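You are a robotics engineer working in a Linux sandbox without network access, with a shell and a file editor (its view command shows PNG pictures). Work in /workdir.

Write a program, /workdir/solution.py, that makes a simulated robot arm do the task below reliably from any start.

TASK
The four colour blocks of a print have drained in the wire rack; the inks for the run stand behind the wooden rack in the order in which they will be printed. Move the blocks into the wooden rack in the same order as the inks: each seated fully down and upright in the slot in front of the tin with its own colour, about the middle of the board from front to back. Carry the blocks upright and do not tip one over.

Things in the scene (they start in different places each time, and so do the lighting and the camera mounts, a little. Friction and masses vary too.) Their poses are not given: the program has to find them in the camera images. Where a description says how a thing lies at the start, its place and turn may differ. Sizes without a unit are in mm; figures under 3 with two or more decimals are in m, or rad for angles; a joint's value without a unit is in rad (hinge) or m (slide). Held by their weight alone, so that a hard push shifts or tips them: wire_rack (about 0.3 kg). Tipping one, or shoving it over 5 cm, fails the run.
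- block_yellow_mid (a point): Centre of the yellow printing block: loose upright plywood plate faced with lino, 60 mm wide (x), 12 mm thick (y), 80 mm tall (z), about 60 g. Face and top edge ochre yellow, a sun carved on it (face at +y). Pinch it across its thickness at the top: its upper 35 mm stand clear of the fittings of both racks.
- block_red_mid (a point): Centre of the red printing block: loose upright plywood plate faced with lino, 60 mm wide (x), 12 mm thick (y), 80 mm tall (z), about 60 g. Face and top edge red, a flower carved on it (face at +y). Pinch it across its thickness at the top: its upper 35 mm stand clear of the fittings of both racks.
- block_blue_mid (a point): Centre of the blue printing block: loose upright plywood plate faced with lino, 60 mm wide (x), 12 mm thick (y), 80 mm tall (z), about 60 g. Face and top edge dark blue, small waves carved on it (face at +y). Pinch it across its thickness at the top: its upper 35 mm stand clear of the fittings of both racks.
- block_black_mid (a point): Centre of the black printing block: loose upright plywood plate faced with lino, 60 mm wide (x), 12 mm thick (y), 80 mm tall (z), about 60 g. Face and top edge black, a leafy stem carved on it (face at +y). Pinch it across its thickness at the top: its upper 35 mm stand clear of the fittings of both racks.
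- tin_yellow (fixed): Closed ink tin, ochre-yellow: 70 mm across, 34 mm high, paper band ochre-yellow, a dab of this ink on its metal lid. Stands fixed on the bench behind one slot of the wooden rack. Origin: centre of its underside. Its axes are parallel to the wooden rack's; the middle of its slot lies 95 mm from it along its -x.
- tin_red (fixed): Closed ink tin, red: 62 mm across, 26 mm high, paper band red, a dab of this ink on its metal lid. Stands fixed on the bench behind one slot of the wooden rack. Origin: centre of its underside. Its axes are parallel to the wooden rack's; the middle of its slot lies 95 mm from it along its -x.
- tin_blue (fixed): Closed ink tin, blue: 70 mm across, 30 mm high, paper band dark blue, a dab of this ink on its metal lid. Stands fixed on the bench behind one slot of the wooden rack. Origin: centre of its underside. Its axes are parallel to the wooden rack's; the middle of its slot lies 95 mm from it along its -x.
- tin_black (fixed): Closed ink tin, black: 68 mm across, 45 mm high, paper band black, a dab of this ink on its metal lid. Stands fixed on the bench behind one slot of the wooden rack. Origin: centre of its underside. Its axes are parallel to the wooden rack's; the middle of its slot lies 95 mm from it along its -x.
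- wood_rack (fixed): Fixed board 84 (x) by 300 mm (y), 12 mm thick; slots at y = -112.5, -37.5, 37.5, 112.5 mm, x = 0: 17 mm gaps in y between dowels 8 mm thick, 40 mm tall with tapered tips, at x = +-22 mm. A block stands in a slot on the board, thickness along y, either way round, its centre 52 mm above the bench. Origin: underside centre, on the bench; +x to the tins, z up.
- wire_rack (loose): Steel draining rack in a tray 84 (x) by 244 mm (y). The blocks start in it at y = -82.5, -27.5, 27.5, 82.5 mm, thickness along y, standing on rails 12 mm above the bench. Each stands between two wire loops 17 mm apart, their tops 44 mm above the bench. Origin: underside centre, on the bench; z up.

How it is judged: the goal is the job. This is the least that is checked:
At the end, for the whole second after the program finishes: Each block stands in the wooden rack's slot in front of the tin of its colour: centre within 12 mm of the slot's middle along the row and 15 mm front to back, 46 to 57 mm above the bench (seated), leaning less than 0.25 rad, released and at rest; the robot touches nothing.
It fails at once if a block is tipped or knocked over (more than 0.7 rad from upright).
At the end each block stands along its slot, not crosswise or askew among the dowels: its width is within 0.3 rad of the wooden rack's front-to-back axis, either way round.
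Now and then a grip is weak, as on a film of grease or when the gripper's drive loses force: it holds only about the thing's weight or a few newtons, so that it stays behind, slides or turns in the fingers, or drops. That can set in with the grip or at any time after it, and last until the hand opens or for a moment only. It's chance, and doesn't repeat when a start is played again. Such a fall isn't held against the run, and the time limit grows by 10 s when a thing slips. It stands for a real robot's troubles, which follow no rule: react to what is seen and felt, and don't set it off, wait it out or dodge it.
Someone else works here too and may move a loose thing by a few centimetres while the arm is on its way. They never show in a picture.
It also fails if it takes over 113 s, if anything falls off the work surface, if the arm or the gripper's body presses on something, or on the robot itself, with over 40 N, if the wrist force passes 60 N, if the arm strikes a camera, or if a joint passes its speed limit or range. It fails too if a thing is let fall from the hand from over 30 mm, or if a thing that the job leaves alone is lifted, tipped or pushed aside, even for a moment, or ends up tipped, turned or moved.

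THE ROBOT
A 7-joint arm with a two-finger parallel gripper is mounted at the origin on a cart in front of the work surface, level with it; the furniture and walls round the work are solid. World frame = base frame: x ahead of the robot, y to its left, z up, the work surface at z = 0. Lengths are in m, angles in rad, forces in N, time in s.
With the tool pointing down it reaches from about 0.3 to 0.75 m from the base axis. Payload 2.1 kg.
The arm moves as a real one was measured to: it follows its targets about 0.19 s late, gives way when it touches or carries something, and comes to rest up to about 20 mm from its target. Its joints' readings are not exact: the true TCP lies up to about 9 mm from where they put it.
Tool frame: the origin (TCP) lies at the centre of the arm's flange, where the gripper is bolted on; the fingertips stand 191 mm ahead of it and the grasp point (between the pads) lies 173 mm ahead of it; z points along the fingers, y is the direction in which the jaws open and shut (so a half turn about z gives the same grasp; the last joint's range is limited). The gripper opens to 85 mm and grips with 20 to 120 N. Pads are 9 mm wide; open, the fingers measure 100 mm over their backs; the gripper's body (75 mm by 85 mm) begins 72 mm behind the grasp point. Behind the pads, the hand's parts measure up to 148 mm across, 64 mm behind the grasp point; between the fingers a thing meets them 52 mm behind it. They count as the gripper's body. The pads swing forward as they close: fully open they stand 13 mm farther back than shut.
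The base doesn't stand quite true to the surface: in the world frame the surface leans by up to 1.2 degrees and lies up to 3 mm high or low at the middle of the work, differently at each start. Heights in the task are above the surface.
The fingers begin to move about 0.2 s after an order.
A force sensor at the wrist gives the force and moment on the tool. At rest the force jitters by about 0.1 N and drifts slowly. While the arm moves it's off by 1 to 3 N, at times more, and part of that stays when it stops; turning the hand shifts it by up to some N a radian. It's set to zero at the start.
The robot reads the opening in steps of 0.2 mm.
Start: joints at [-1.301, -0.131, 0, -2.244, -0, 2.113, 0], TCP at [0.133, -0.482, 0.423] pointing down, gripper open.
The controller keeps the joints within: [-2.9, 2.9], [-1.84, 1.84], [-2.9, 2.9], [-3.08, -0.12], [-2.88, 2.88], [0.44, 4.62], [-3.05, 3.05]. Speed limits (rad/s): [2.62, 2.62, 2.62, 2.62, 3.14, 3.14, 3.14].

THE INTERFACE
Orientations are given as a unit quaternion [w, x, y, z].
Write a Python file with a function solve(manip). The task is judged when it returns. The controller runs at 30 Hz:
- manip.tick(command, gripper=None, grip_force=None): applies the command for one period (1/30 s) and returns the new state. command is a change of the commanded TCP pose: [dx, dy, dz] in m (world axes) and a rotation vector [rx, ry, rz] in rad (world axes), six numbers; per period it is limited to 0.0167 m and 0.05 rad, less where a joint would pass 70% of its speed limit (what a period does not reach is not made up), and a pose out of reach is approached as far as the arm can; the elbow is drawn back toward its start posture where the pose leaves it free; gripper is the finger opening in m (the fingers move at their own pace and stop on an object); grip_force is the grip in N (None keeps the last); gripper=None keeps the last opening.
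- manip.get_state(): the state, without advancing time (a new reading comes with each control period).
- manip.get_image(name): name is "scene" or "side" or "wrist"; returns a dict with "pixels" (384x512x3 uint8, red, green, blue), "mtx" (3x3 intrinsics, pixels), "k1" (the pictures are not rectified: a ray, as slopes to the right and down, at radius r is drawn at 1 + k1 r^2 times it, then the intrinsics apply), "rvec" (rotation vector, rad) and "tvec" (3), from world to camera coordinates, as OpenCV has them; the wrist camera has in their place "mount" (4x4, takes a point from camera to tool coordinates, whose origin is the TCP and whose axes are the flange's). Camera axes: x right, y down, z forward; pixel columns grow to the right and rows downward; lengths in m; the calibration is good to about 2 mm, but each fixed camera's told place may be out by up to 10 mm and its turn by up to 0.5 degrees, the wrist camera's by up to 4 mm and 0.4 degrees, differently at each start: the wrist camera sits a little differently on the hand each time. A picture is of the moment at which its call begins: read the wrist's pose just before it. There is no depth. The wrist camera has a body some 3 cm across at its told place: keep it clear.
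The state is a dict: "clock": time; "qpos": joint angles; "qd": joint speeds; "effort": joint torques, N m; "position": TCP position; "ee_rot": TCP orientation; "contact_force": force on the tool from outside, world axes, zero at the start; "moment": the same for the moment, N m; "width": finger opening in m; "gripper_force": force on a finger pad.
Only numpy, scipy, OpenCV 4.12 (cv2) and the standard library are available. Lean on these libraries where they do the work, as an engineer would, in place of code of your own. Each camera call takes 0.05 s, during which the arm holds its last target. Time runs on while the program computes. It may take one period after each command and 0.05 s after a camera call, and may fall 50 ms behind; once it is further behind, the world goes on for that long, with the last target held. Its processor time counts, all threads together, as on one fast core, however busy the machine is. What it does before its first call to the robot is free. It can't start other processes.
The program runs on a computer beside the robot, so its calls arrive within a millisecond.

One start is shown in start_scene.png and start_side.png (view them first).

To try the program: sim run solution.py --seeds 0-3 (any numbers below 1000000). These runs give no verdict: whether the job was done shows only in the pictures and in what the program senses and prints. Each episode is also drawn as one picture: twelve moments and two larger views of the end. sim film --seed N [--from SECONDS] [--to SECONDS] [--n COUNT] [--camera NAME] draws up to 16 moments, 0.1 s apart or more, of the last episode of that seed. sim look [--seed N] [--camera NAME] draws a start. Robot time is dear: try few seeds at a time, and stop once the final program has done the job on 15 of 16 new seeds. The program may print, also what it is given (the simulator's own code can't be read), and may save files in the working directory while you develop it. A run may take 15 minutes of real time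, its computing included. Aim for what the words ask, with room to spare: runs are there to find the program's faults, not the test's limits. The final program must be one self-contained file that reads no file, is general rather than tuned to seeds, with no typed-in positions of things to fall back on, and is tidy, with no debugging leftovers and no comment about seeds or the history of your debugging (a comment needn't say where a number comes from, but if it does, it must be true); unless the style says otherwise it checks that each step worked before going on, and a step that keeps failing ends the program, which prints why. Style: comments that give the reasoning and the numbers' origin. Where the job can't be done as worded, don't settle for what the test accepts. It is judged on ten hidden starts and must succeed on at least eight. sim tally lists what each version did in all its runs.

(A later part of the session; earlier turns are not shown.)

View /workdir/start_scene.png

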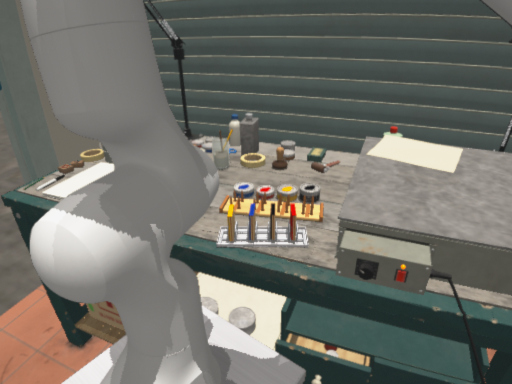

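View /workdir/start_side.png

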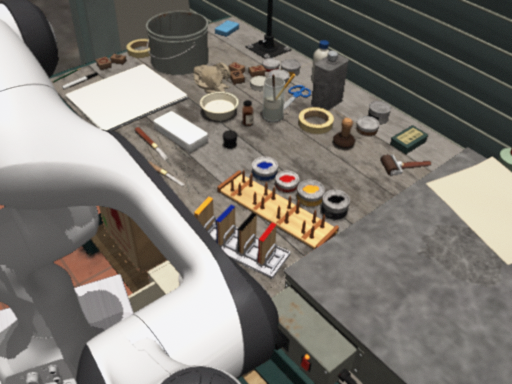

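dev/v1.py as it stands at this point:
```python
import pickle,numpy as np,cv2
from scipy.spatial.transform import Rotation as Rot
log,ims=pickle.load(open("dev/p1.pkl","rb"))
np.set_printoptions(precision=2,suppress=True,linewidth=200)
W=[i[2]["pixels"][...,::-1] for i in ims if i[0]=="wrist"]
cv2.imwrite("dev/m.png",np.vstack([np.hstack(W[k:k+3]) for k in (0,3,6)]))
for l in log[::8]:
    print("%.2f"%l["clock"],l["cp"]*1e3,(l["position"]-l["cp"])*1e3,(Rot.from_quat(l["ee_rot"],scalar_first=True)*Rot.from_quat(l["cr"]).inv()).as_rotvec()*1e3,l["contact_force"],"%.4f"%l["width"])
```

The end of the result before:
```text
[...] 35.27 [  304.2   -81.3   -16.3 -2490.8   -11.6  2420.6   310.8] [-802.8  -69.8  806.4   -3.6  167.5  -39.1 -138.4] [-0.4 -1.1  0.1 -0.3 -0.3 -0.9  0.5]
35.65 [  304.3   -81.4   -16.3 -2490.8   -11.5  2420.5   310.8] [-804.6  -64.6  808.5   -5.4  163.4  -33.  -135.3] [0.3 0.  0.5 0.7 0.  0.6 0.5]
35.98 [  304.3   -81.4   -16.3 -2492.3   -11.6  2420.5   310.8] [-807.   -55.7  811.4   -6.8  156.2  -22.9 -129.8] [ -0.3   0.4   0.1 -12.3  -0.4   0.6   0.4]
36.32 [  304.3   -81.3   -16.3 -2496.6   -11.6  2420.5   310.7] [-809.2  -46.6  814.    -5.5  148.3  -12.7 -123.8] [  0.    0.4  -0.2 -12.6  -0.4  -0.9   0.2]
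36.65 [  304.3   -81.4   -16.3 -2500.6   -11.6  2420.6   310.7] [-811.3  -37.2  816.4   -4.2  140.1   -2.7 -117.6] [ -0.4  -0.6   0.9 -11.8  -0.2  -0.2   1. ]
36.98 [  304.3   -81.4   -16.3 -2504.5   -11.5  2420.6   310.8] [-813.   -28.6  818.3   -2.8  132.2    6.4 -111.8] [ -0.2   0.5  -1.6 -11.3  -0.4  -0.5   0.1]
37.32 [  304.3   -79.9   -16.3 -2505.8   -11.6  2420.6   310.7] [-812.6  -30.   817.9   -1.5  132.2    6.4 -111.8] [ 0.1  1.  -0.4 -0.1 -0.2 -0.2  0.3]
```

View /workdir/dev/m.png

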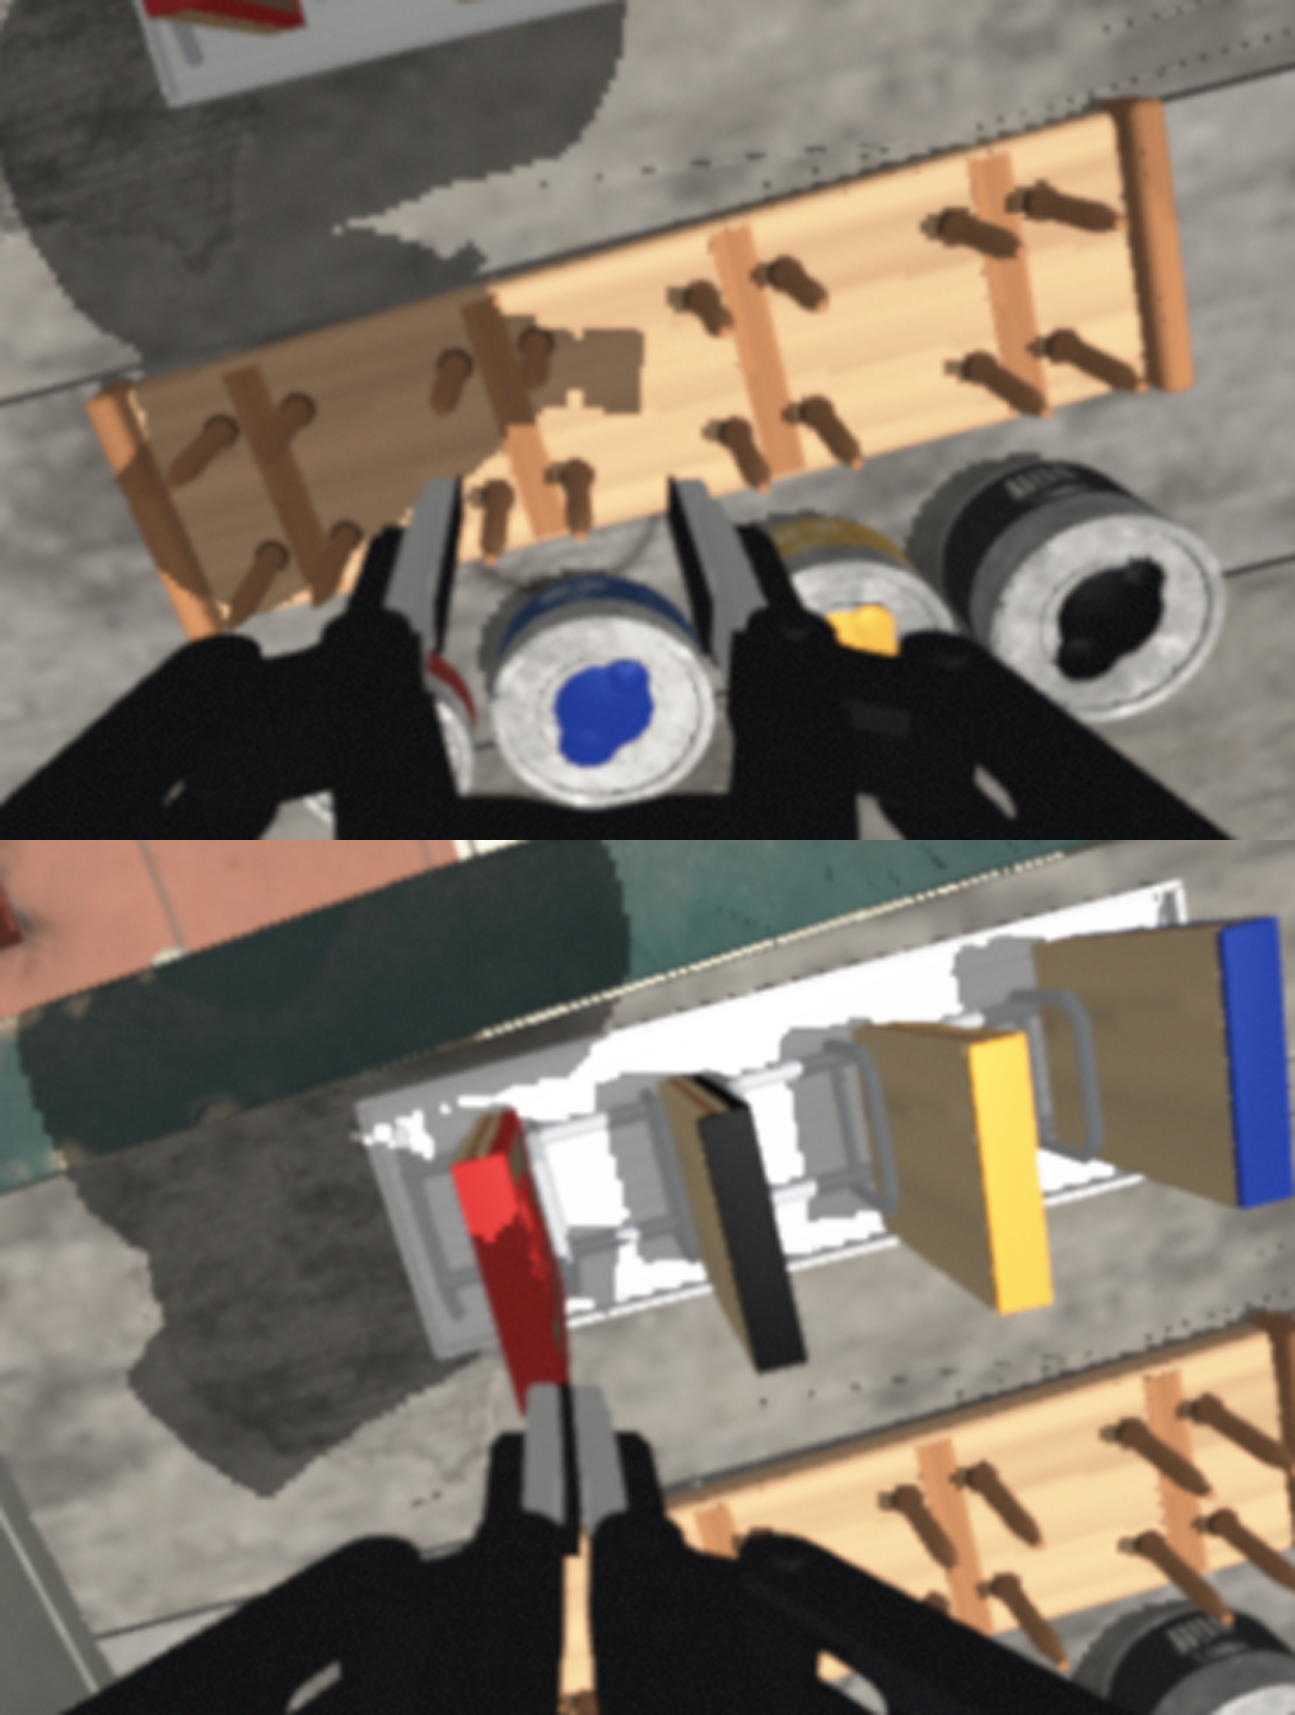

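```bash
cd /workdir; cat > dev/v3.py <<'E'
exec(open("dev/v2.py").read().split("q0=")[0])
t=np.array([l["clock"] for l in log]);Q=np.array([l["qpos"] for l in log]);QD=np.array([l["qd"] for l in log])
QC=[]
for l in log:
    q=l["qpos"].copy()
    for k in range(3):
        T,J=fk(q);e=np.r_[l["cp"]-T[:3,3],(Rot.from_quat(l["cr"])*Rot.from_matrix(T[:3,:3]).inv()).as_rotvec()]
        q=q+np.linalg.pinv(J)@e
    QC.append(q)
QC=np.array(QC)
QC[:,0]+=QC[:,2];Q[:,0]+=Q[:,2];QD[:,0]+=QD[:,2]
for j in (0,1,3,4,5,6):
  for dl in range(0,5):
    i=np.where((abs(QD[:,j])>.008)&(t>4))[0];e=QC[i-dl,j]-Q[i,j]
    X=np.c_[QD[i,j],np.sign(QD[i,j]),np.ones(len(i))];c=np.linalg.lstsq(X,e,rcond=None)[0]
    print(j+1,dl,c*1e3,"rms %.2f"%(1e3*np.std(e-X@c)))
for n,s,im in ims[3:5]: print(n,s["position"]*1e3)
W=[i[2]["pixels"] for i in ims if i[0]=="wrist"]
def ch(p):
    p=p.astype(float)+3;return np.clip(np.log(p[...,0]/p[...,1])*400+20,0,255).astype(np.uint8),np.clip(np.log(p[...,0]/p[...,2])*200+20,0,255).astype(np.uint8)
cv2.imwrite("dev/m.png",cv2.resize(np.vstack([np.hstack(ch(W[3])),np.hstack(ch(W[6]))]),None,fx=1.6,fy=1.6))
E
python3 dev/v3.py
```

View /workdir/dev/m.png

```text
1 0 [171.3   4.6   0.8] rms 10.66
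1 1 [145.7   4.    0.6] rms 8.05
1 2 [118.1   3.4   0.6] rms 5.94
1 3 [88.8  3.   0.5] rms 4.42
1 4 [58.   2.7  0.4] rms 3.53
2 0 [219.9  21.5  -7.8] rms 14.48
2 1 [195.3  20.8  -7.9] rms 11.39
2 2 [168.8  20.2  -8. ] rms 8.71
2 3 [140.6  19.7  -8.1] rms 6.60
2 4 [110.8  19.2  -8.1] rms 5.30
4 0 [254.8  19.7   5.2] rms 15.52
4 1 [229.9  19.    5.4] rms 11.94
4 2 [202.7  18.5   5.6] rms 9.02
4 3 [173.2  18.    5.7] rms 7.18
4 4 [141.6  17.7   5.8] rms 6.78
5 0 [164.2  21.2  -4.5] rms 4.94
5 1 [135.6  21.4  -4.3] rms 4.43
5 2 [105.   21.6  -4.1] rms 4.09
5 3 [73.  21.8 -3.9] rms 3.90
5 4 [40.2 21.9 -3.8] rms 3.82
6 0 [109.   27.1 -12.6] rms 10.68
6 1 [ 83.   27.4 -12.9] rms 10.00
6 2 [ 55.1  27.5 -13.2] rms 9.51
6 3 [ 25.6  27.7 -13.4] rms 9.21
6 4 [ -5.2  27.7 -13.4] rms 9.05
7 0 [184.   27.5  -1. ] rms 17.67
7 1 [154.5  26.9  -1. ] rms 10.91
7 2 [123.2  26.5  -0.9] rms 5.76
7 3 [90.4 26.4 -0.9] rms 4.29
7 4 [56.3 26.3 -0.8] rms 6.37
wrist [544.8 176.9 416.9]
wrist [594.8 196.7 327.8]
```

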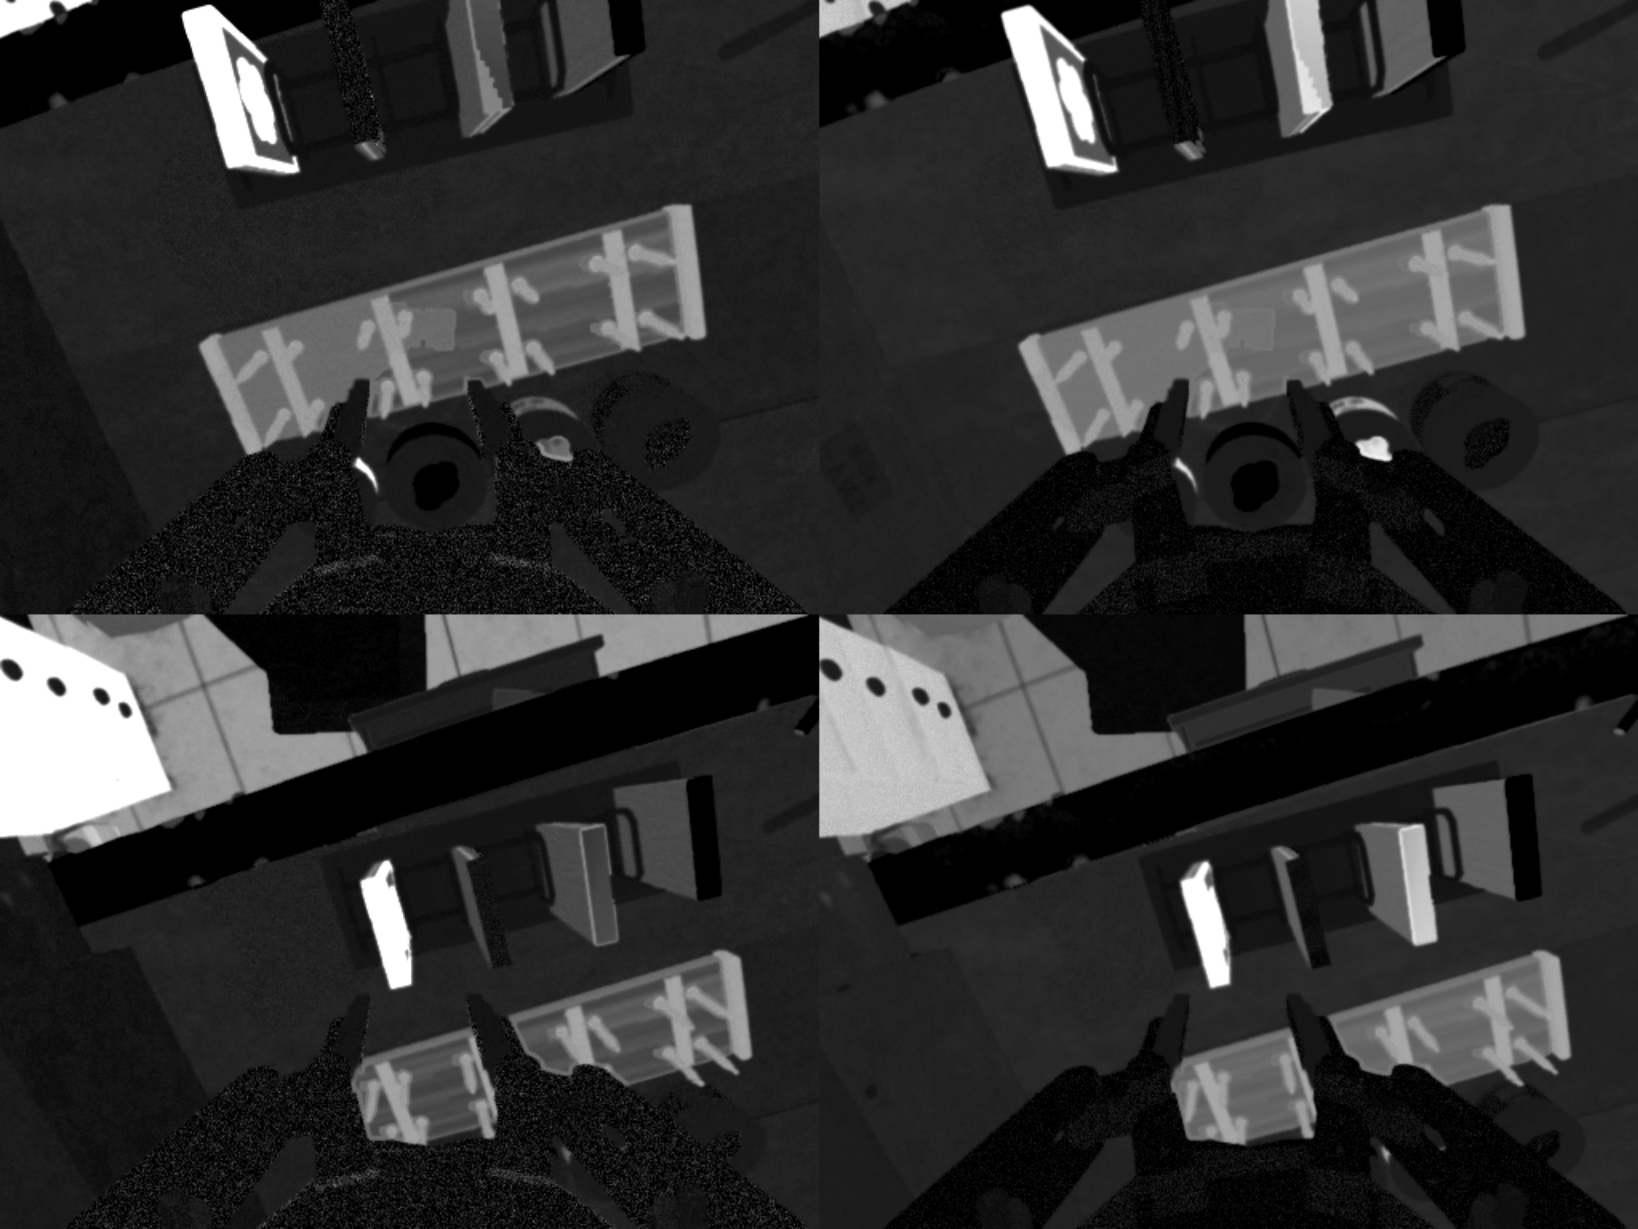

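```bash
cd /workdir; cat > dev/core.py <<'E'
import cv2
import numpy as np
from scipy.optimize import linear_sum_assignment
from scipy.spatial.transform import Rotation

cv2.setNumThreads(1)

COLOURS = ("yellow", "red", "blue", "black")
WIDTH, THICK, TALL = 0.060, 0.012, 0.080
BOARD_X, BOARD_Y, BOARD_TOP = 0.084, 0.300, 0.012
SLOTS = (-0.1125, -0.0375, 0.0375, 0.1125)
WIRE_SLOTS = (-0.0825, -0.0275, 0.0275, 0.0825)
DOWEL_X, DOWEL_Y, DOWEL_R, DOWEL_TOP = 0.022, 0.0125, 0.004, 0.052
TIN_X = 0.095
TIN_HEIGHT = {"yellow": 0.034, "red": 0.026, "blue": 0.030, "black": 0.045}
STANDING_TOP = BOARD_TOP + TALL
FINGERTIP = 0.191
DT = 1 / 30


class Failure(Exception):
    pass


def frame(xyz=(0, 0, 0), rotvec=(0, 0, 0)):
    T = np.eye(4)
    T[:3, :3] = cv2.Rodrigues(np.array(rotvec, float))[0]
    T[:3, 3] = xyz
    return T


def shift(x=0.0, y=0.0, z=0.0):
    return frame((x, y, z))


def apply(T, points):
    return np.asarray(points) @ T[:3, :3].T + T[:3, 3]


def turn_between(A, B):
    return Rotation.from_matrix(B[:3, :3] @ A[:3, :3].T).as_rotvec()


def difference(A, B):
    return np.r_[B[:3, 3] - A[:3, 3], turn_between(A, B)]


def displaced(T, delta):
    out = frame(rotvec=delta[3:]) @ T
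    out[:3, 3] = T[:3, 3] + delta[:3]
    return out


def ramp(x, zero, one):
    return np.clip((x - zero) / (one - zero), 0, 1)


inv = np.linalg.inv
DOWN = np.diag([1.0, -1.0, -1.0, 1.0])

DH = ((0, 0.333, 0), (0, 0, -1), (0, 0.316, 1), (0.0825, 0, 1), (-0.0825, 0.384, -1), (0, 0, 1), (0.088, 0.107, 1))


def jacobian(q, point):
    T, columns = np.eye(4), []
    for (a, d, sa), angle in zip(DH, q):
        ca, c, s = 1 - abs(sa), np.cos(angle), np.sin(angle)
        T = T @ [[c, -s, 0, a], [s * ca, c * ca, -sa, -d * sa], [s * sa, c * sa, ca, d * ca], [0, 0, 0, 1]]
        columns.append((T[:3, 2], point - T[:3, 3]))
    axes, levers = np.array(columns).transpose(1, 0, 2)
    return np.hstack([np.cross(axes, levers), axes]).T


class Arm:
    DELAY, LAG = 0.10, 0.09
    BAND = np.array([0.005, 0.014, 0.005, 0.013, 0.015, 0.010, 0.016])
    FAST, SLOW = 14.0, 1.5
    TIP = shift(z=0.21)

    def __init__(self, manip):
        self.manip = manip
        self.state = manip.get_state()
        self.command = self.pose @ self.TIP
        self.reference = self.command.copy()
        self.expected = self.command.copy()
        self.history = [(self.clock, self.reference)]
        self.friction = np.zeros(7)
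        self.bias = np.zeros(7)
        self.error = np.zeros(6)
        self.opening = self.grip = None

    @property
    def clock(self):
        return self.state["clock"]

    @property
    def pose(self):
        T = np.eye(4)
        T[:3, :3] = Rotation.from_quat(self.state["ee_rot"], scalar_first=True).as_matrix()
        T[:3, 3] = self.state["position"]
        return T

    @property
    def target(self):
        return self.reference @ inv(self.TIP)

    def step(self, target=None, correct=True):
        reference = self.reference if target is None else target @ self.TIP
        self.state = self.manip.get_state()
        elapsed = max(self.clock - self.history[-1][0], DT)
        self.history.append((self.clock, reference))
        while self.history[1][0] <= self.clock - self.DELAY - DT / 2:
            self.history.pop(0)
        self.expected = displaced(self.expected, difference(self.expected, self.history[0][1]) * (1 - np.exp(-elapsed / self.LAG)))
        tip = self.pose @ self.TIP
        self.error = difference(tip, self.expected)
        J = jacobian(self.state["qpos"], tip[:3, 3])
        J_inv = np.linalg.pinv(J)
        travel = J_inv @ difference(self.reference, reference)
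        if correct:
            error = J_inv @ (self.error * [1, 1, 1, 0.5, 0.5, 0.5])
            calm = 1 / (1 + (np.asarray(self.state["qd"]) / 0.08) ** 2)
            self.friction += self.FAST * DT * error * calm
            self.bias = np.clip(self.bias + self.SLOW * DT * error * calm, -0.04, 0.04)
        self.friction = np.clip(self.friction + 4 * travel, -self.BAND, self.BAND)
        self.reference = reference
        flange = self.command @ inv(self.TIP)
        wanted = displaced(reference, J @ (self.friction + self.bias)) @ inv(self.TIP)
        delta = difference(flange, wanted)
        delta /= max(1, np.linalg.norm(delta[:3]) / 0.016, np.linalg.norm(delta[3:]) / 0.048)
        self.command = displaced(flange, delta) @ self.TIP
        self.state = self.manip.tick(delta, gripper=self.opening, grip_force=self.grip)

    def path(self, goal, speed=0.25):
        start = self.target
        delta = difference(start, goal)
        length = max(np.linalg.norm(delta[:3]), 0.25 * np.linalg.norm(delta[3:]))
        steps = int((0.25 + length / speed) / DT)
        for u in np.arange(1, steps + 1) / steps:
            yield displaced(start, delta * u * u * (3 - 2 * u))

    def move(self, goal, speed=0.25):
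        for target in self.path(goal, speed):
            self.step(target)

    def wait(self, seconds):
        for _ in range(round(seconds / DT)):
            self.step()

    def settled(self, tolerance):
        error = difference(self.pose @ self.TIP, self.reference)
        return np.linalg.norm(error[:3] * [1, 1, 0.5]) < tolerance and np.abs(self.state["qd"]).max() < 0.03

    def settle(self, tolerance=0.001, patience=1.5):
        for _ in range(round(patience / DT)):
            if self.settled(tolerance):
                break
            self.step()


class View:
    def __init__(self, image, camera):
        self.rgb = np.asarray(image["pixels"])
        self.mtx, self.k1 = np.asarray(image["mtx"]), image["k1"]
        self.camera = camera
        self.from_world = inv(camera)
        self.log = np.log(self.rgb.astype(np.float32) + 6)

    def project(self, points):
        p = apply(self.from_world, points)
        slope = p[..., :2] / np.maximum(p[..., 2:], 1e-3)
        r2 = np.minimum((slope ** 2).sum(-1, keepdims=True), 2.0)
        return slope * (1 + self.k1 * r2) * self.mtx.diagonal()[:2] + self.mtx[:2, 2]

    def ray(self, pixel):
        slope = cv2.undistortPoints(np.array([[pixel]], float), self.mtx, np.array([self.k1, 0, 0, 0]))
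        return self.camera[:3, :3] @ np.r_[slope.ravel(), 1]

    def likeness(self, colour):
        r, g, b = cv2.split(self.log)
        if colour == "wood":
            return ramp(r - b, 0.2, 0.35) * ramp(r - g, 0.8, 0.65)
        if colour == "red":
            return ramp(r - g, 0.5, 1.0)
        if colour == "yellow":
            return ramp(g - b, 0.4, 0.75) * ramp(r - g, 0.55, 0.4)
        if colour == "blue":
            return ramp(b - r, 0.4, 0.9) * ramp(b - g, 0.2, 0.5)
        tint = np.abs(cv2.blur(r - g, (3, 3)))
        return ramp(cv2.max(cv2.max(r, g), b), np.log(95), np.log(50)) * ramp(tint, 0.3, 0.15)

    def contrast(self, colour):
        r, g, b = cv2.split(self.log)
        return {"wood": r - b, "red": r - g, "yellow": g - b, "blue": b - r, "black": -g}[colour]

    def plan(self, image, plane, half, cell):
        nx, ny = (round(h / cell) for h in half)
        grid = np.mgrid[-nx:nx + 1, -ny:ny + 1, 0:1][..., 0].transpose(1, 2, 0) * cell
        return sample(image, self.project(apply(plane, grid)), 0), grid


def sample(image, pixels, outside=np.nan):
    return cv2.remap(image, pixels.astype(np.float32), None, cv2.INTER_LINEAR, borderValue=outside)


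def bar_kernel(size, margin, angle, cell):
    n = int((np.hypot(*size) / 2 + margin) / cell) + 1
    x, y = np.mgrid[-n:n + 1, -n:n + 1] * cell
    c, s = np.cos(angle), np.sin(angle)
    beyond = np.maximum(np.abs(c * x + s * y) - size[0] / 2, np.abs(c * y - s * x) - size[1] / 2)
    inside = ramp(beyond, cell / 2, -cell / 2)
    rim = ramp(beyond - margin, cell / 2, -cell / 2) - inside
    return (inside / inside.sum() - rim / rim.sum()).astype(np.float32)


def find_bar(view, colour, plane, half, size, margin, angles, cell):
    pad = np.hypot(*size) / 2 + margin
    plan, grid = view.plan(view.likeness(colour), plane, np.add(half, pad), cell)
    scores = np.array([cv2.filter2D(plan, -1, bar_kernel(size, margin, a, cell)) for a in angles])
    scores[:, (np.abs(grid[..., :2]) > half).any(-1)] = -1
    k, i, j = np.unravel_index(scores.argmax(), scores.shape)
    return plane @ frame(grid[i, j], (0, 0, angles[k])), scores[k, i, j]


def edge(start, end, outward, count):
    """rows: point, along, outward"""
    along = np.subtract(end, start) / np.linalg.norm(np.subtract(end, start))
    return np.hstack([np.linspace(start, end, count), np.tile(np.r_[along, outward], (count, 1))])


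DBG = []


def fit_edges(view, image, pose, edges, sigma, reaches, least_step):
    points, along, outward = np.hsplit(edges, 3)
    x = np.zeros(6)

    def drawn(x, p=points):
        return view.project(apply(pose @ frame(x[:3], x[3:]), p))

    for reach in reaches:
        pixels = drawn(x)
        tangent = drawn(x, points + 1e-3 * along) - pixels
        normal = tangent[:, ::-1] * [1, -1] / (np.linalg.norm(tangent, axis=1, keepdims=True) + 1e-9)
        normal *= np.sign(((drawn(x, points + 1e-3 * outward) - pixels) * normal).sum(1, keepdims=True))
        offsets = np.arange(-reach - 1, reach + 1.01, 0.25)
        profile = sample(image, pixels[:, None] + offsets[:, None] * normal[:, None])
        fall = np.nan_to_num(profile[:, :-8] - profile[:, 8:])
        offsets = offsets[4:-4]
        best = (fall * np.exp(-0.5 * (offsets / reach) ** 2)).argmax(1)
        near = np.abs(offsets - offsets[best, None]) <= 1
        step = fall[np.arange(len(best)), best]
        weight = np.maximum(fall - 0.5 * step[:, None], 0) * near + 1e-9
        found = (weight * offsets).sum(1) / weight.sum(1)
        seen = step > least_step
        J = np.stack([((drawn(x + 1e-4 * e) - pixels) * normal).sum(1) / 1e-4 for e in np.eye(6)], 1)
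        dx = np.zeros(6)
        for _ in range(6):
            w = seen / (1 + ((found - J @ dx) / (0.25 * reach)) ** 2) ** 2
            prior = np.diag(1 / np.square(sigma))
            dx = np.linalg.solve(J.T @ (w[:, None] * J) + prior, J.T @ (w * found) - prior @ x)
        x = x + dx
    good = seen & (np.abs(found - J @ dx) < 1)
    DBG.append((view, drawn(x), good))
    return pose @ frame(x[:3], x[3:]), good


def rack_edges(view, rack):
    eye = apply(inv(rack), view.camera[:3, 3])
    edges = []
    for slot in SLOTS:
        for side in (-1, 1):
            y = slot + side * THICK / 2
            edges.append(edge((-0.034, y, BOARD_TOP), (0.034, y, BOARD_TOP), (0, side, 0), 10))
            for x in (-DOWEL_X, DOWEL_X):
                foot = np.array([x, slot + side * DOWEL_Y, BOARD_TOP])
                across = np.cross(eye - foot, (0, 0, 1))
                across /= np.linalg.norm(across)
                for out in (across, -across):
                    p = foot + DOWEL_R * out
                    edges.append(edge(p + (0, 0, 0.008), p + (0, 0, 0.028), out, 4))
    for side in (-1, 1):
        x = side * BOARD_X / 2
        z = 0 if side * eye[0] > BOARD_X / 2 else BOARD_TOP
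        edges.append(edge((x, -0.13, z), (x, 0.13, z), (side, 0, 0), 30))
    return np.vstack(edges)


def fit_rack(view, rack, reaches=(5, 3, 2, 2)):
    return fit_edges(view, view.contrast("wood"), rack, rack_edges(view, rack), [0.01] * 3 + [0.02] * 3, reaches, 0.1)


def top_edges():
    x, y = WIDTH / 2, THICK / 2
    return np.vstack([edge((-x + 0.003, s * y, 0), (x - 0.003, s * y, 0), (0, s, 0), 14) for s in (-1, 1)]
                     + [edge((s * x, -0.004, 0), (s * x, 0.004, 0), (s, 0, 0), 6) for s in (-1, 1)])


def find_top(view, colour, guess, half, turn):
    angles = np.arange(-turn, turn + 0.01, 0.1)
    top, score = find_bar(view, colour, guess, half, (WIDTH, THICK), 0.005, angles, 0.0015)
    top, good = fit_edges(view, view.contrast(colour), top, top_edges(), [0.005, 0.005, 0.002, 1e-4, 1e-4, 0.1], (4, 2, 2), 0.12)
    return top, score, good.mean()


def read_tins(view, rack):
    scores = np.zeros((4, 4))
    for i, colour in enumerate(COLOURS):
        likeness = view.likeness(colour)
        for j, slot in enumerate(SLOTS):
            scores[i, j] = view.plan(likeness, rack @ shift(TIN_X, slot, TIN_HEIGHT[colour]), (0.008, 0.008), 0.002)[0].mean()
    rows, slots = linear_sum_assignment(scores, maximize=True)
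    return dict(zip(COLOURS, slots)), scores[rows, slots]


def find_row(view, rack):
    cell = 0.0025
    plane = rack @ shift(-0.16, 0, STANDING_TOP)
    plans = [view.plan(view.likeness(c), plane, (0.16, 0.30), cell) for c in COLOURS]
    grid = plans[0][1]
    best = (-np.inf,)
    for angle in np.arange(-0.96, 0.97, 0.08):
        kernel = bar_kernel((WIDTH, THICK), 0.005, angle, cell)
        bars = [cv2.dilate(cv2.filter2D(plan, -1, kernel), np.ones((3, 3))) for plan, _ in plans]
        steps = [np.round(np.array([np.sin(angle), -np.cos(angle)]) * y / cell).astype(int) for y in WIRE_SLOTS]
        scores = np.array([[np.roll(bar, step, (0, 1)) for step in steps] for bar in bars])
        total = scores.max(1).sum(0)
        i, j = np.unravel_index(total.argmax(), total.shape)
        if total[i, j] > best[0]:
            best = total[i, j], plane @ frame(grid[i, j], (0, 0, angle)), scores[:, :, i, j]
    _, row, scores = best
    rows, places = linear_sum_assignment(scores, maximize=True)
    return {c: row @ shift(y=WIRE_SLOTS[k]) for c, k in zip(COLOURS, places)}, scores[rows, places]


def seam_offset(view):
    """view in the tool frame"""
    offsets = np.arange(-0.009, 0.009, 0.0001)
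    points = np.array([[(-0.0045, y, z) for y in offsets] for z in np.linspace(0.165, 0.180, 8)])
    profile = sample(view.rgb[..., 1].astype(np.float32), view.project(points)).mean(0)
    dip = np.minimum(profile[:-60], profile[60:]) - profile[30:-30]
    weight = np.maximum(dip - dip.max() / 2, 0)
    return (weight * offsets[30:-30]).sum() / (weight.sum() + 1e-9), dip.max()
E
cat > dev/t1.py <<'E'
import sys,pickle,time;sys.path.insert(0,"dev")
from core import *
import core
np.set_printoptions(precision=2,suppress=True,linewidth=200)
log,ims=pickle.load(open("dev/p1.pkl","rb"))
def pose(s):
    T=np.eye(4);T[:3,:3]=Rotation.from_quat(s["ee_rot"],scalar_first=True).as_matrix();T[:3,3]=s["position"];return T
def show(T): return np.r_[T[:3,3]*1e3,Rotation.from_matrix(T[:3,:3]).as_euler("xyz")*1e3]
W=[(s,im) for n,s,im in ims if n=="wrist"]
for s,im in W[9:]: print(seam_offset(View(im,im["mount"])))
V=[View(im,pose(s)@im["mount"]) for s,im in W]
t=time.time();rack,sc=find_bar(V[0],"wood",shift(.55,0,BOARD_TOP),(.25,.45),(BOARD_X,BOARD_Y),.015,np.arange(-1.2,1.21,.05),.005);rack=rack@shift(z=-BOARD_TOP);print(show(rack),sc,time.time()-t)
for v in V[:10]:
    t=time.time();rack,g=fit_rack(v,rack);print(show(rack),g.sum(),len(g),time.time()-t)
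    if v is V[1]: r1=rack
print(read_tins(V[1],r1));t=time.time();tops,sc=find_row(V[1],r1);print(sc,time.time()-t)
for c in COLOURS:
    print(c,show(tops[c]))
    for k in (0,1,6,7,8,9):
        t=time.time();T,s,g=find_top(V[k],c,tops[c],(.05,.05),.3);print("  ",show(T),"%.2f %.2f %.3f"%(s,g,time.time()-t))
out=[]
for k in (1,2,3,5,6,9):
    im=cv2.resize(V[k].rgb[...,::-1],None,fx=2,fy=2,interpolation=cv2.INTER_CUBIC)
    for v,p,g in DBG:
        if v is V[k]:
            for a,b in zip(p,g): cv2.circle(im,tuple(np.round((a*2+.5)*16).astype(int)),16,(0,255,0) if b else (255,0,255),-1,cv2.LINE_AA,4)
    out.append(im[50:650,150:1000])
cv2.imwrite("dev/m.png",np.vstack([np.hstack(out[k:k+2]) for k in (0,2,4)]))
E
python3 dev/t1.py
```

View /workdir/dev/m.png

```text
(np.float64(-0.0015138486605832727), np.float32(99.31262))
(np.float64(-0.0015131547952387664), np.float32(99.57361))
(np.float64(-0.0015115041511461645), np.float32(99.35535))
(np.float64(-0.0015192656412337901), np.float32(100.024414))
(np.float64(-0.001514681251298772), np.float32(100.03223))
(np.float64(-0.0015171359296302569), np.float32(99.40393))
(np.float64(-0.0015144260716712821), np.float32(99.75757))
[555. 205.   0.   0.   0. 300.] 0.78421104 0.12041115760803223
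[557.45 208.83  -1.82  -2.07   2.57 302.81] 63 268 0.006705284118652344
[561.79 209.37   4.36  -5.26   2.75 302.22] 74 268 0.005807399749755859
[560.36 210.43   6.07  -2.74   3.81 305.63] 66 268 0.005751132965087891
[561.34 211.44   4.77  -0.51   4.31 305.5 ] 63 268 0.005582332611083984
[560.07 210.28   2.94  -3.45   5.7  307.13] 68 268 0.005526065826416016
[563.33 211.42   6.6   -1.62   7.69 305.2 ] 66 268 0.005521059036254883
[562.46 210.6    4.64  -1.47   8.66 308.23] 56 268 0.00551152229309082
[561.92 213.3    4.14  -5.1    5.47 305.33] 43 268 0.005438327789306641
[562.21 214.18   2.02  -3.28   1.21 307.3 ] 64 268 0.00580906867980957
[562.48 215.68   2.89  -3.85  -3.62 308.44] 40 268 0.005643606185913086
({'yellow': np.int64(2), 'red': np.int64(0), 'blue': np.int64(1), 'black': np.int64(3)}, array([0.62, 0.7 , 0.64, 0.58]))
[0.6  0.67 0.74 0.76] 0.2661271095275879
yellow [399.19 219.41  96.47  -5.26   2.75 302.22]
   [400.25 214.67  96.41  -5.48   2.28 215.45] 0.84 0.93 0.013
   [404.37 219.89  96.7   -5.47   2.3  218.5 ] 0.76 0.97 0.013
   [402.02 224.75  96.88  -5.46   2.33 224.57] 0.84 0.85 0.012
   [400.06 225.41  96.82  -5.44   2.36 230.75] 0.88 0.70 0.012
   [401.94 223.3   97.48  -5.47   2.3  218.33] 0.74 1.00 0.012
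   [401.17 224.72  97.87  -5.45   2.34 226.39] 0.83 0.97 0.012
red [431.93 114.4   97.05  -5.26   2.75 302.22]
   [423.57 109.35  97.14  -5.46   2.34 225.8 ] 0.80 0.85 0.012
   [426.57 114.22  97.08  -5.46   2.33 224.38] 0.70 0.85 0.012
   [424.26 118.62  96.78  -5.43   2.39 236.58] 0.76 0.72 0.012
   [423.38 119.23  96.88  -5.41   2.44 245.41] 0.81 0.78 0.013
   [424.51 117.35  96.63  -5.47   2.31 220.75] 0.72 0.88 0.014
   [421.62 118.58  97.06  -5.43   2.4  236.86] 0.73 0.47 0.013
blue [382.82 271.92  96.18  -5.26   2.75 302.22]
   [378.41 264.63  96.03  -5.42   2.43 242.19] 0.81 0.85 0.012
   [381.39 270.19  95.98  -5.44   2.37 232.65] 0.83 1.00 0.012
   [378.65 275.13  96.13  -5.39   2.49 254.68] 0.84 1.00 0.013
   [377.72 276.46  95.78  -5.37   2.52 259.73] 0.83 1.00 0.013
   [379.02 274.17  95.54  -5.4    2.47 249.61] 0.85 1.00 0.012
   [378.31 275.33  96.58  -5.39   2.49 253.9 ] 0.84 1.00 0.013
black [415.56 166.91  96.76  -5.26   2.75 302.22]
   [412.67 160.94  96.62  -5.39   2.47 251.31] 0.78 0.85 0.013
   [418.46 165.92  96.5   -5.47   2.29 217.97] 0.79 0.70 0.013
   [415.42 170.67  96.22  -5.35   2.57 269.83] 0.70 0.95 0.012
   [414.25 171.51  96.43  -5.37   2.53 261.59] 0.70 0.85 0.013
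   [415.48 169.7   96.32  -5.36   2.54 263.7 ] 0.74 0.78 0.014
   [415.12 170.98  96.45  -5.34   2.6  274.36] 0.71 0.95 0.013
```

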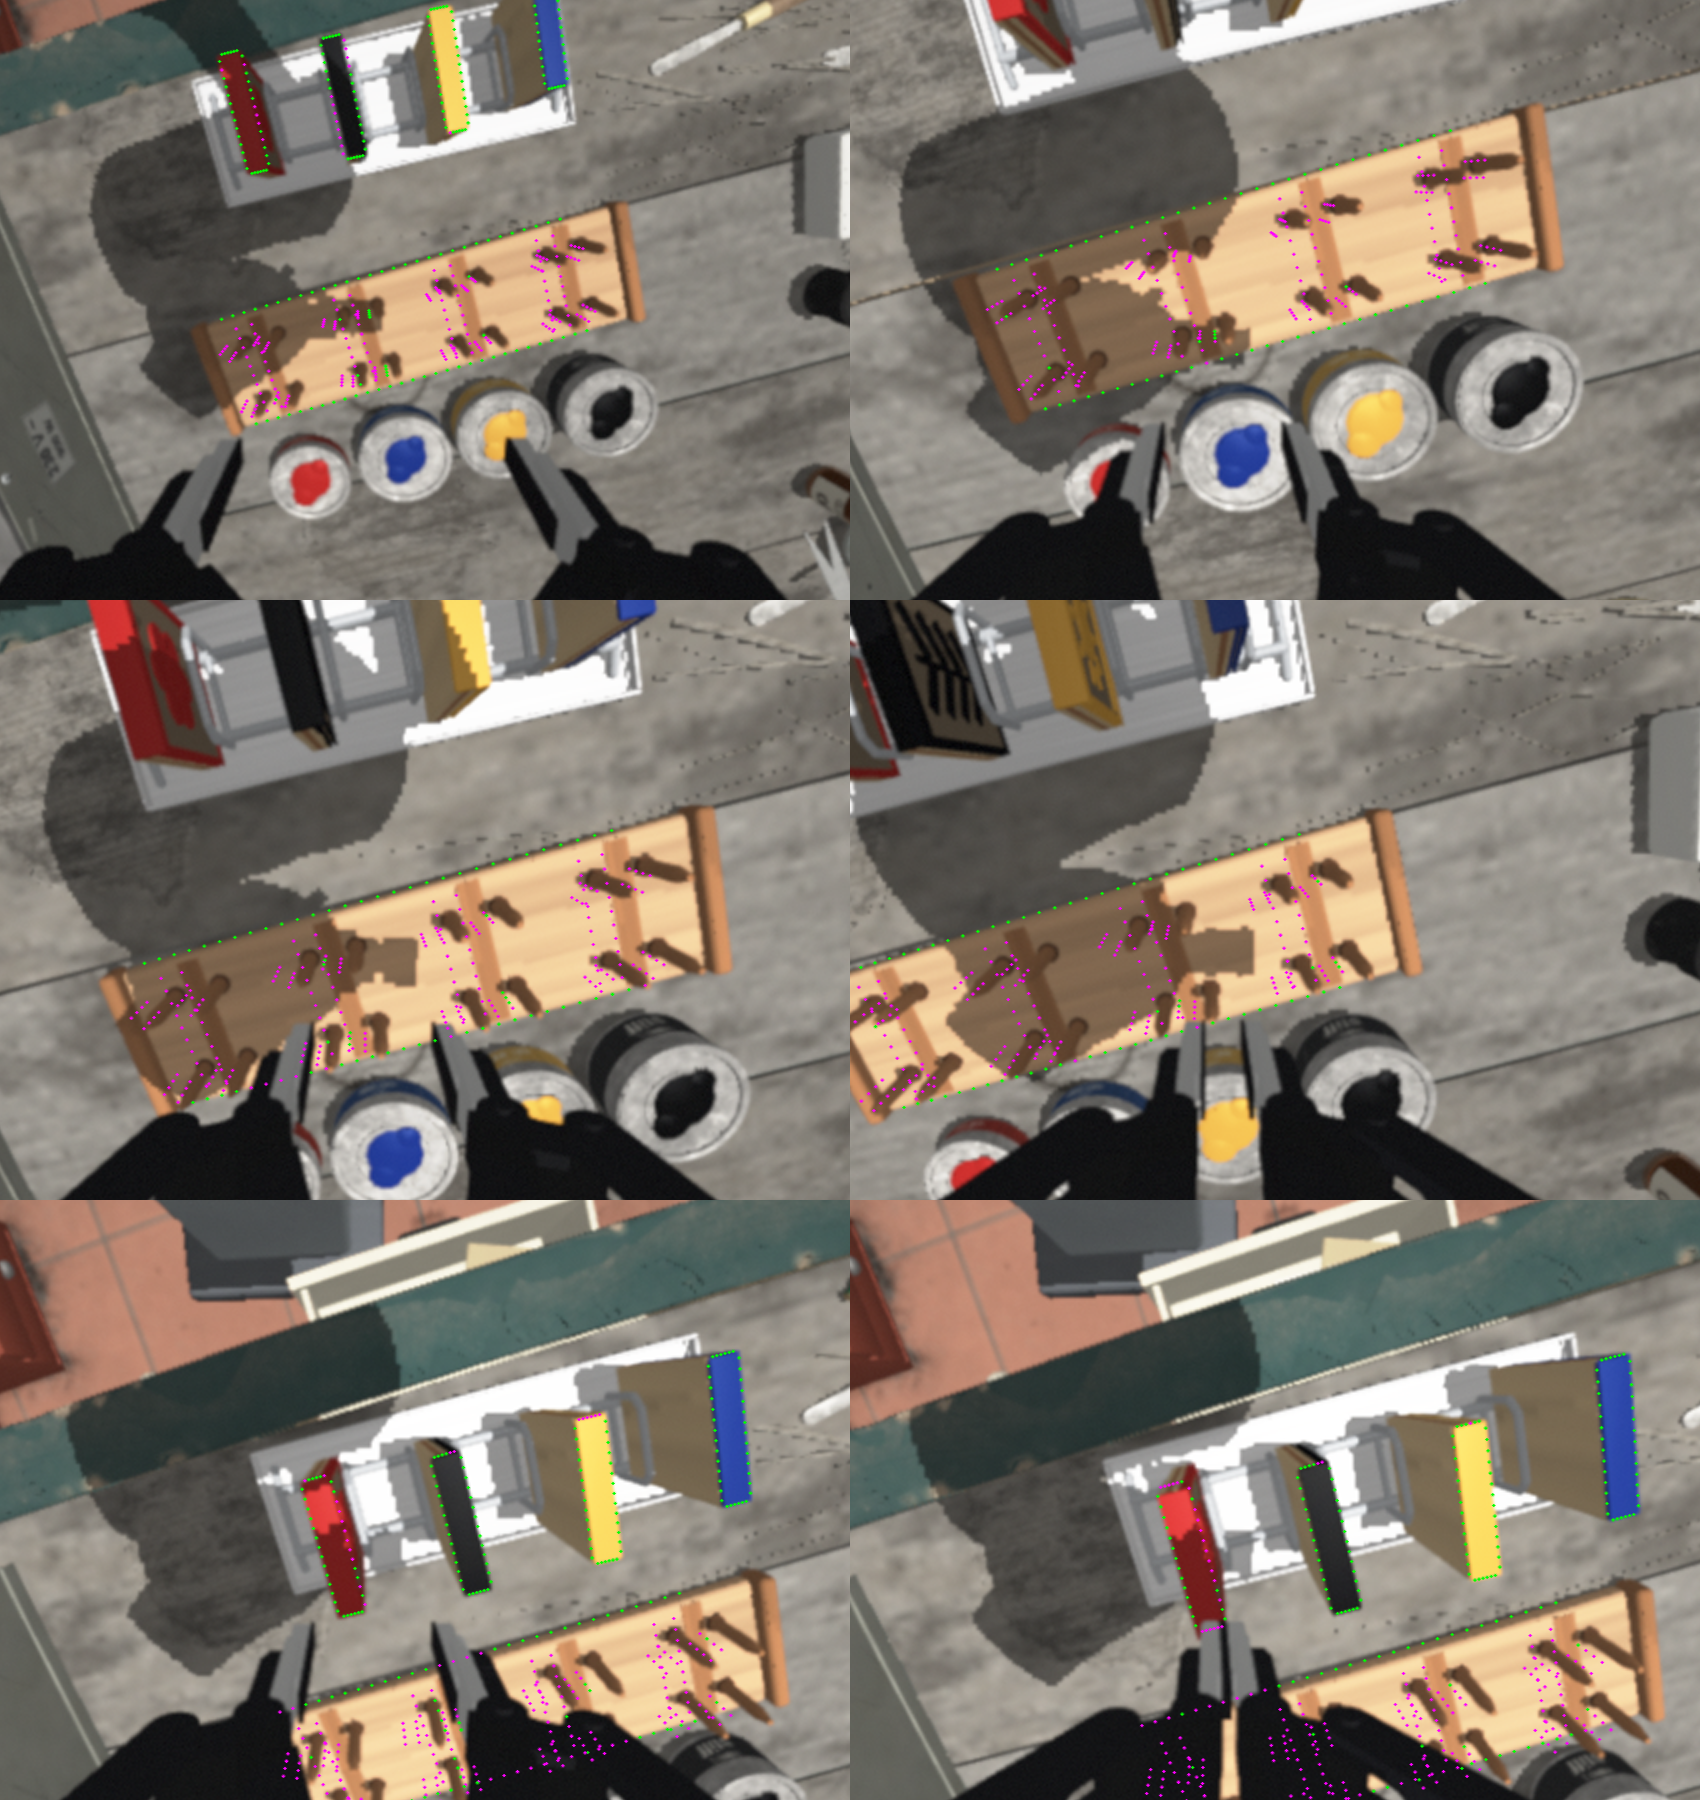

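```bash
cd /workdir; python3 - <<'E'
s=open("dev/core.py").read()
s=s.replace('''    return fit_edges(view, view.contrast("wood"), rack, rack_edges(view, rack), [0.01] * 3 + [0.02] * 3, reaches, 0.1)
''','''    image = view.contrast("wood")
    points, _, outward = np.hsplit(rack_edges(view, rack), 3)

    def evidence(pose):
        inside, outside = (sample(image, view.project(apply(pose, points + d * outward))[None]) for d in (-0.003, 0.003))
        return np.nansum(np.clip(inside - outside, -0.3, 0.3))

    rack = max((rack @ shift(y=y) for y in np.arange(-0.024, 0.025, 0.002)), key=evidence)
    return fit_edges(view, image, rack, rack_edges(view, rack), [0.01] * 3 + [0.02] * 3, reaches, 0.06)
''')
open("dev/core.py","w").write(s)
E
python3 dev/t1.py | sed -n 8,20p
```

View /workdir/dev/m.png

```text
[555. 205.   0.   0.   0. 300.] 0.78421104 0.11836814880371094
[554.3  217.04  -0.19   4.07  10.58 303.85] 182 268 0.011193275451660156
[557.98 219.44   6.8    3.84  12.35 302.95] 207 268 0.009824275970458984
[556.87 220.71   7.05  -2.59   6.84 304.17] 227 268 0.00961756706237793
[556.85 223.04   7.55  -3.84   3.01 304.14] 213 268 0.009576559066772461
[555.18 222.44   6.68  -6.86  -6.62 305.16] 184 268 0.009766340255737305
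[558.64 223.68   8.52 -10.04  -2.36 300.09] 211 268 0.009897232055664062
[555.85 225.28   7.53  -6.74  11.06 305.16] 167 268 0.00983285903930664
[555.67 226.52   7.04  -5.73  12.78 305.51] 109 268 0.009878158569335938
[555.58 223.77   7.24  -3.67  25.45 308.6 ] 179 268 0.00972294807434082
[555.34 225.95   7.69  -5.77  19.61 308.27] 131 268 0.009746313095092773
({'yellow': np.int64(2), 'red': np.int64(0), 'blue': np.int64(1), 'black': np.int64(3)}, array([0.88, 1.  , 1.  , 1.  ]))
[0.62 0.66 0.77 0.74] 0.2615811824798584
```

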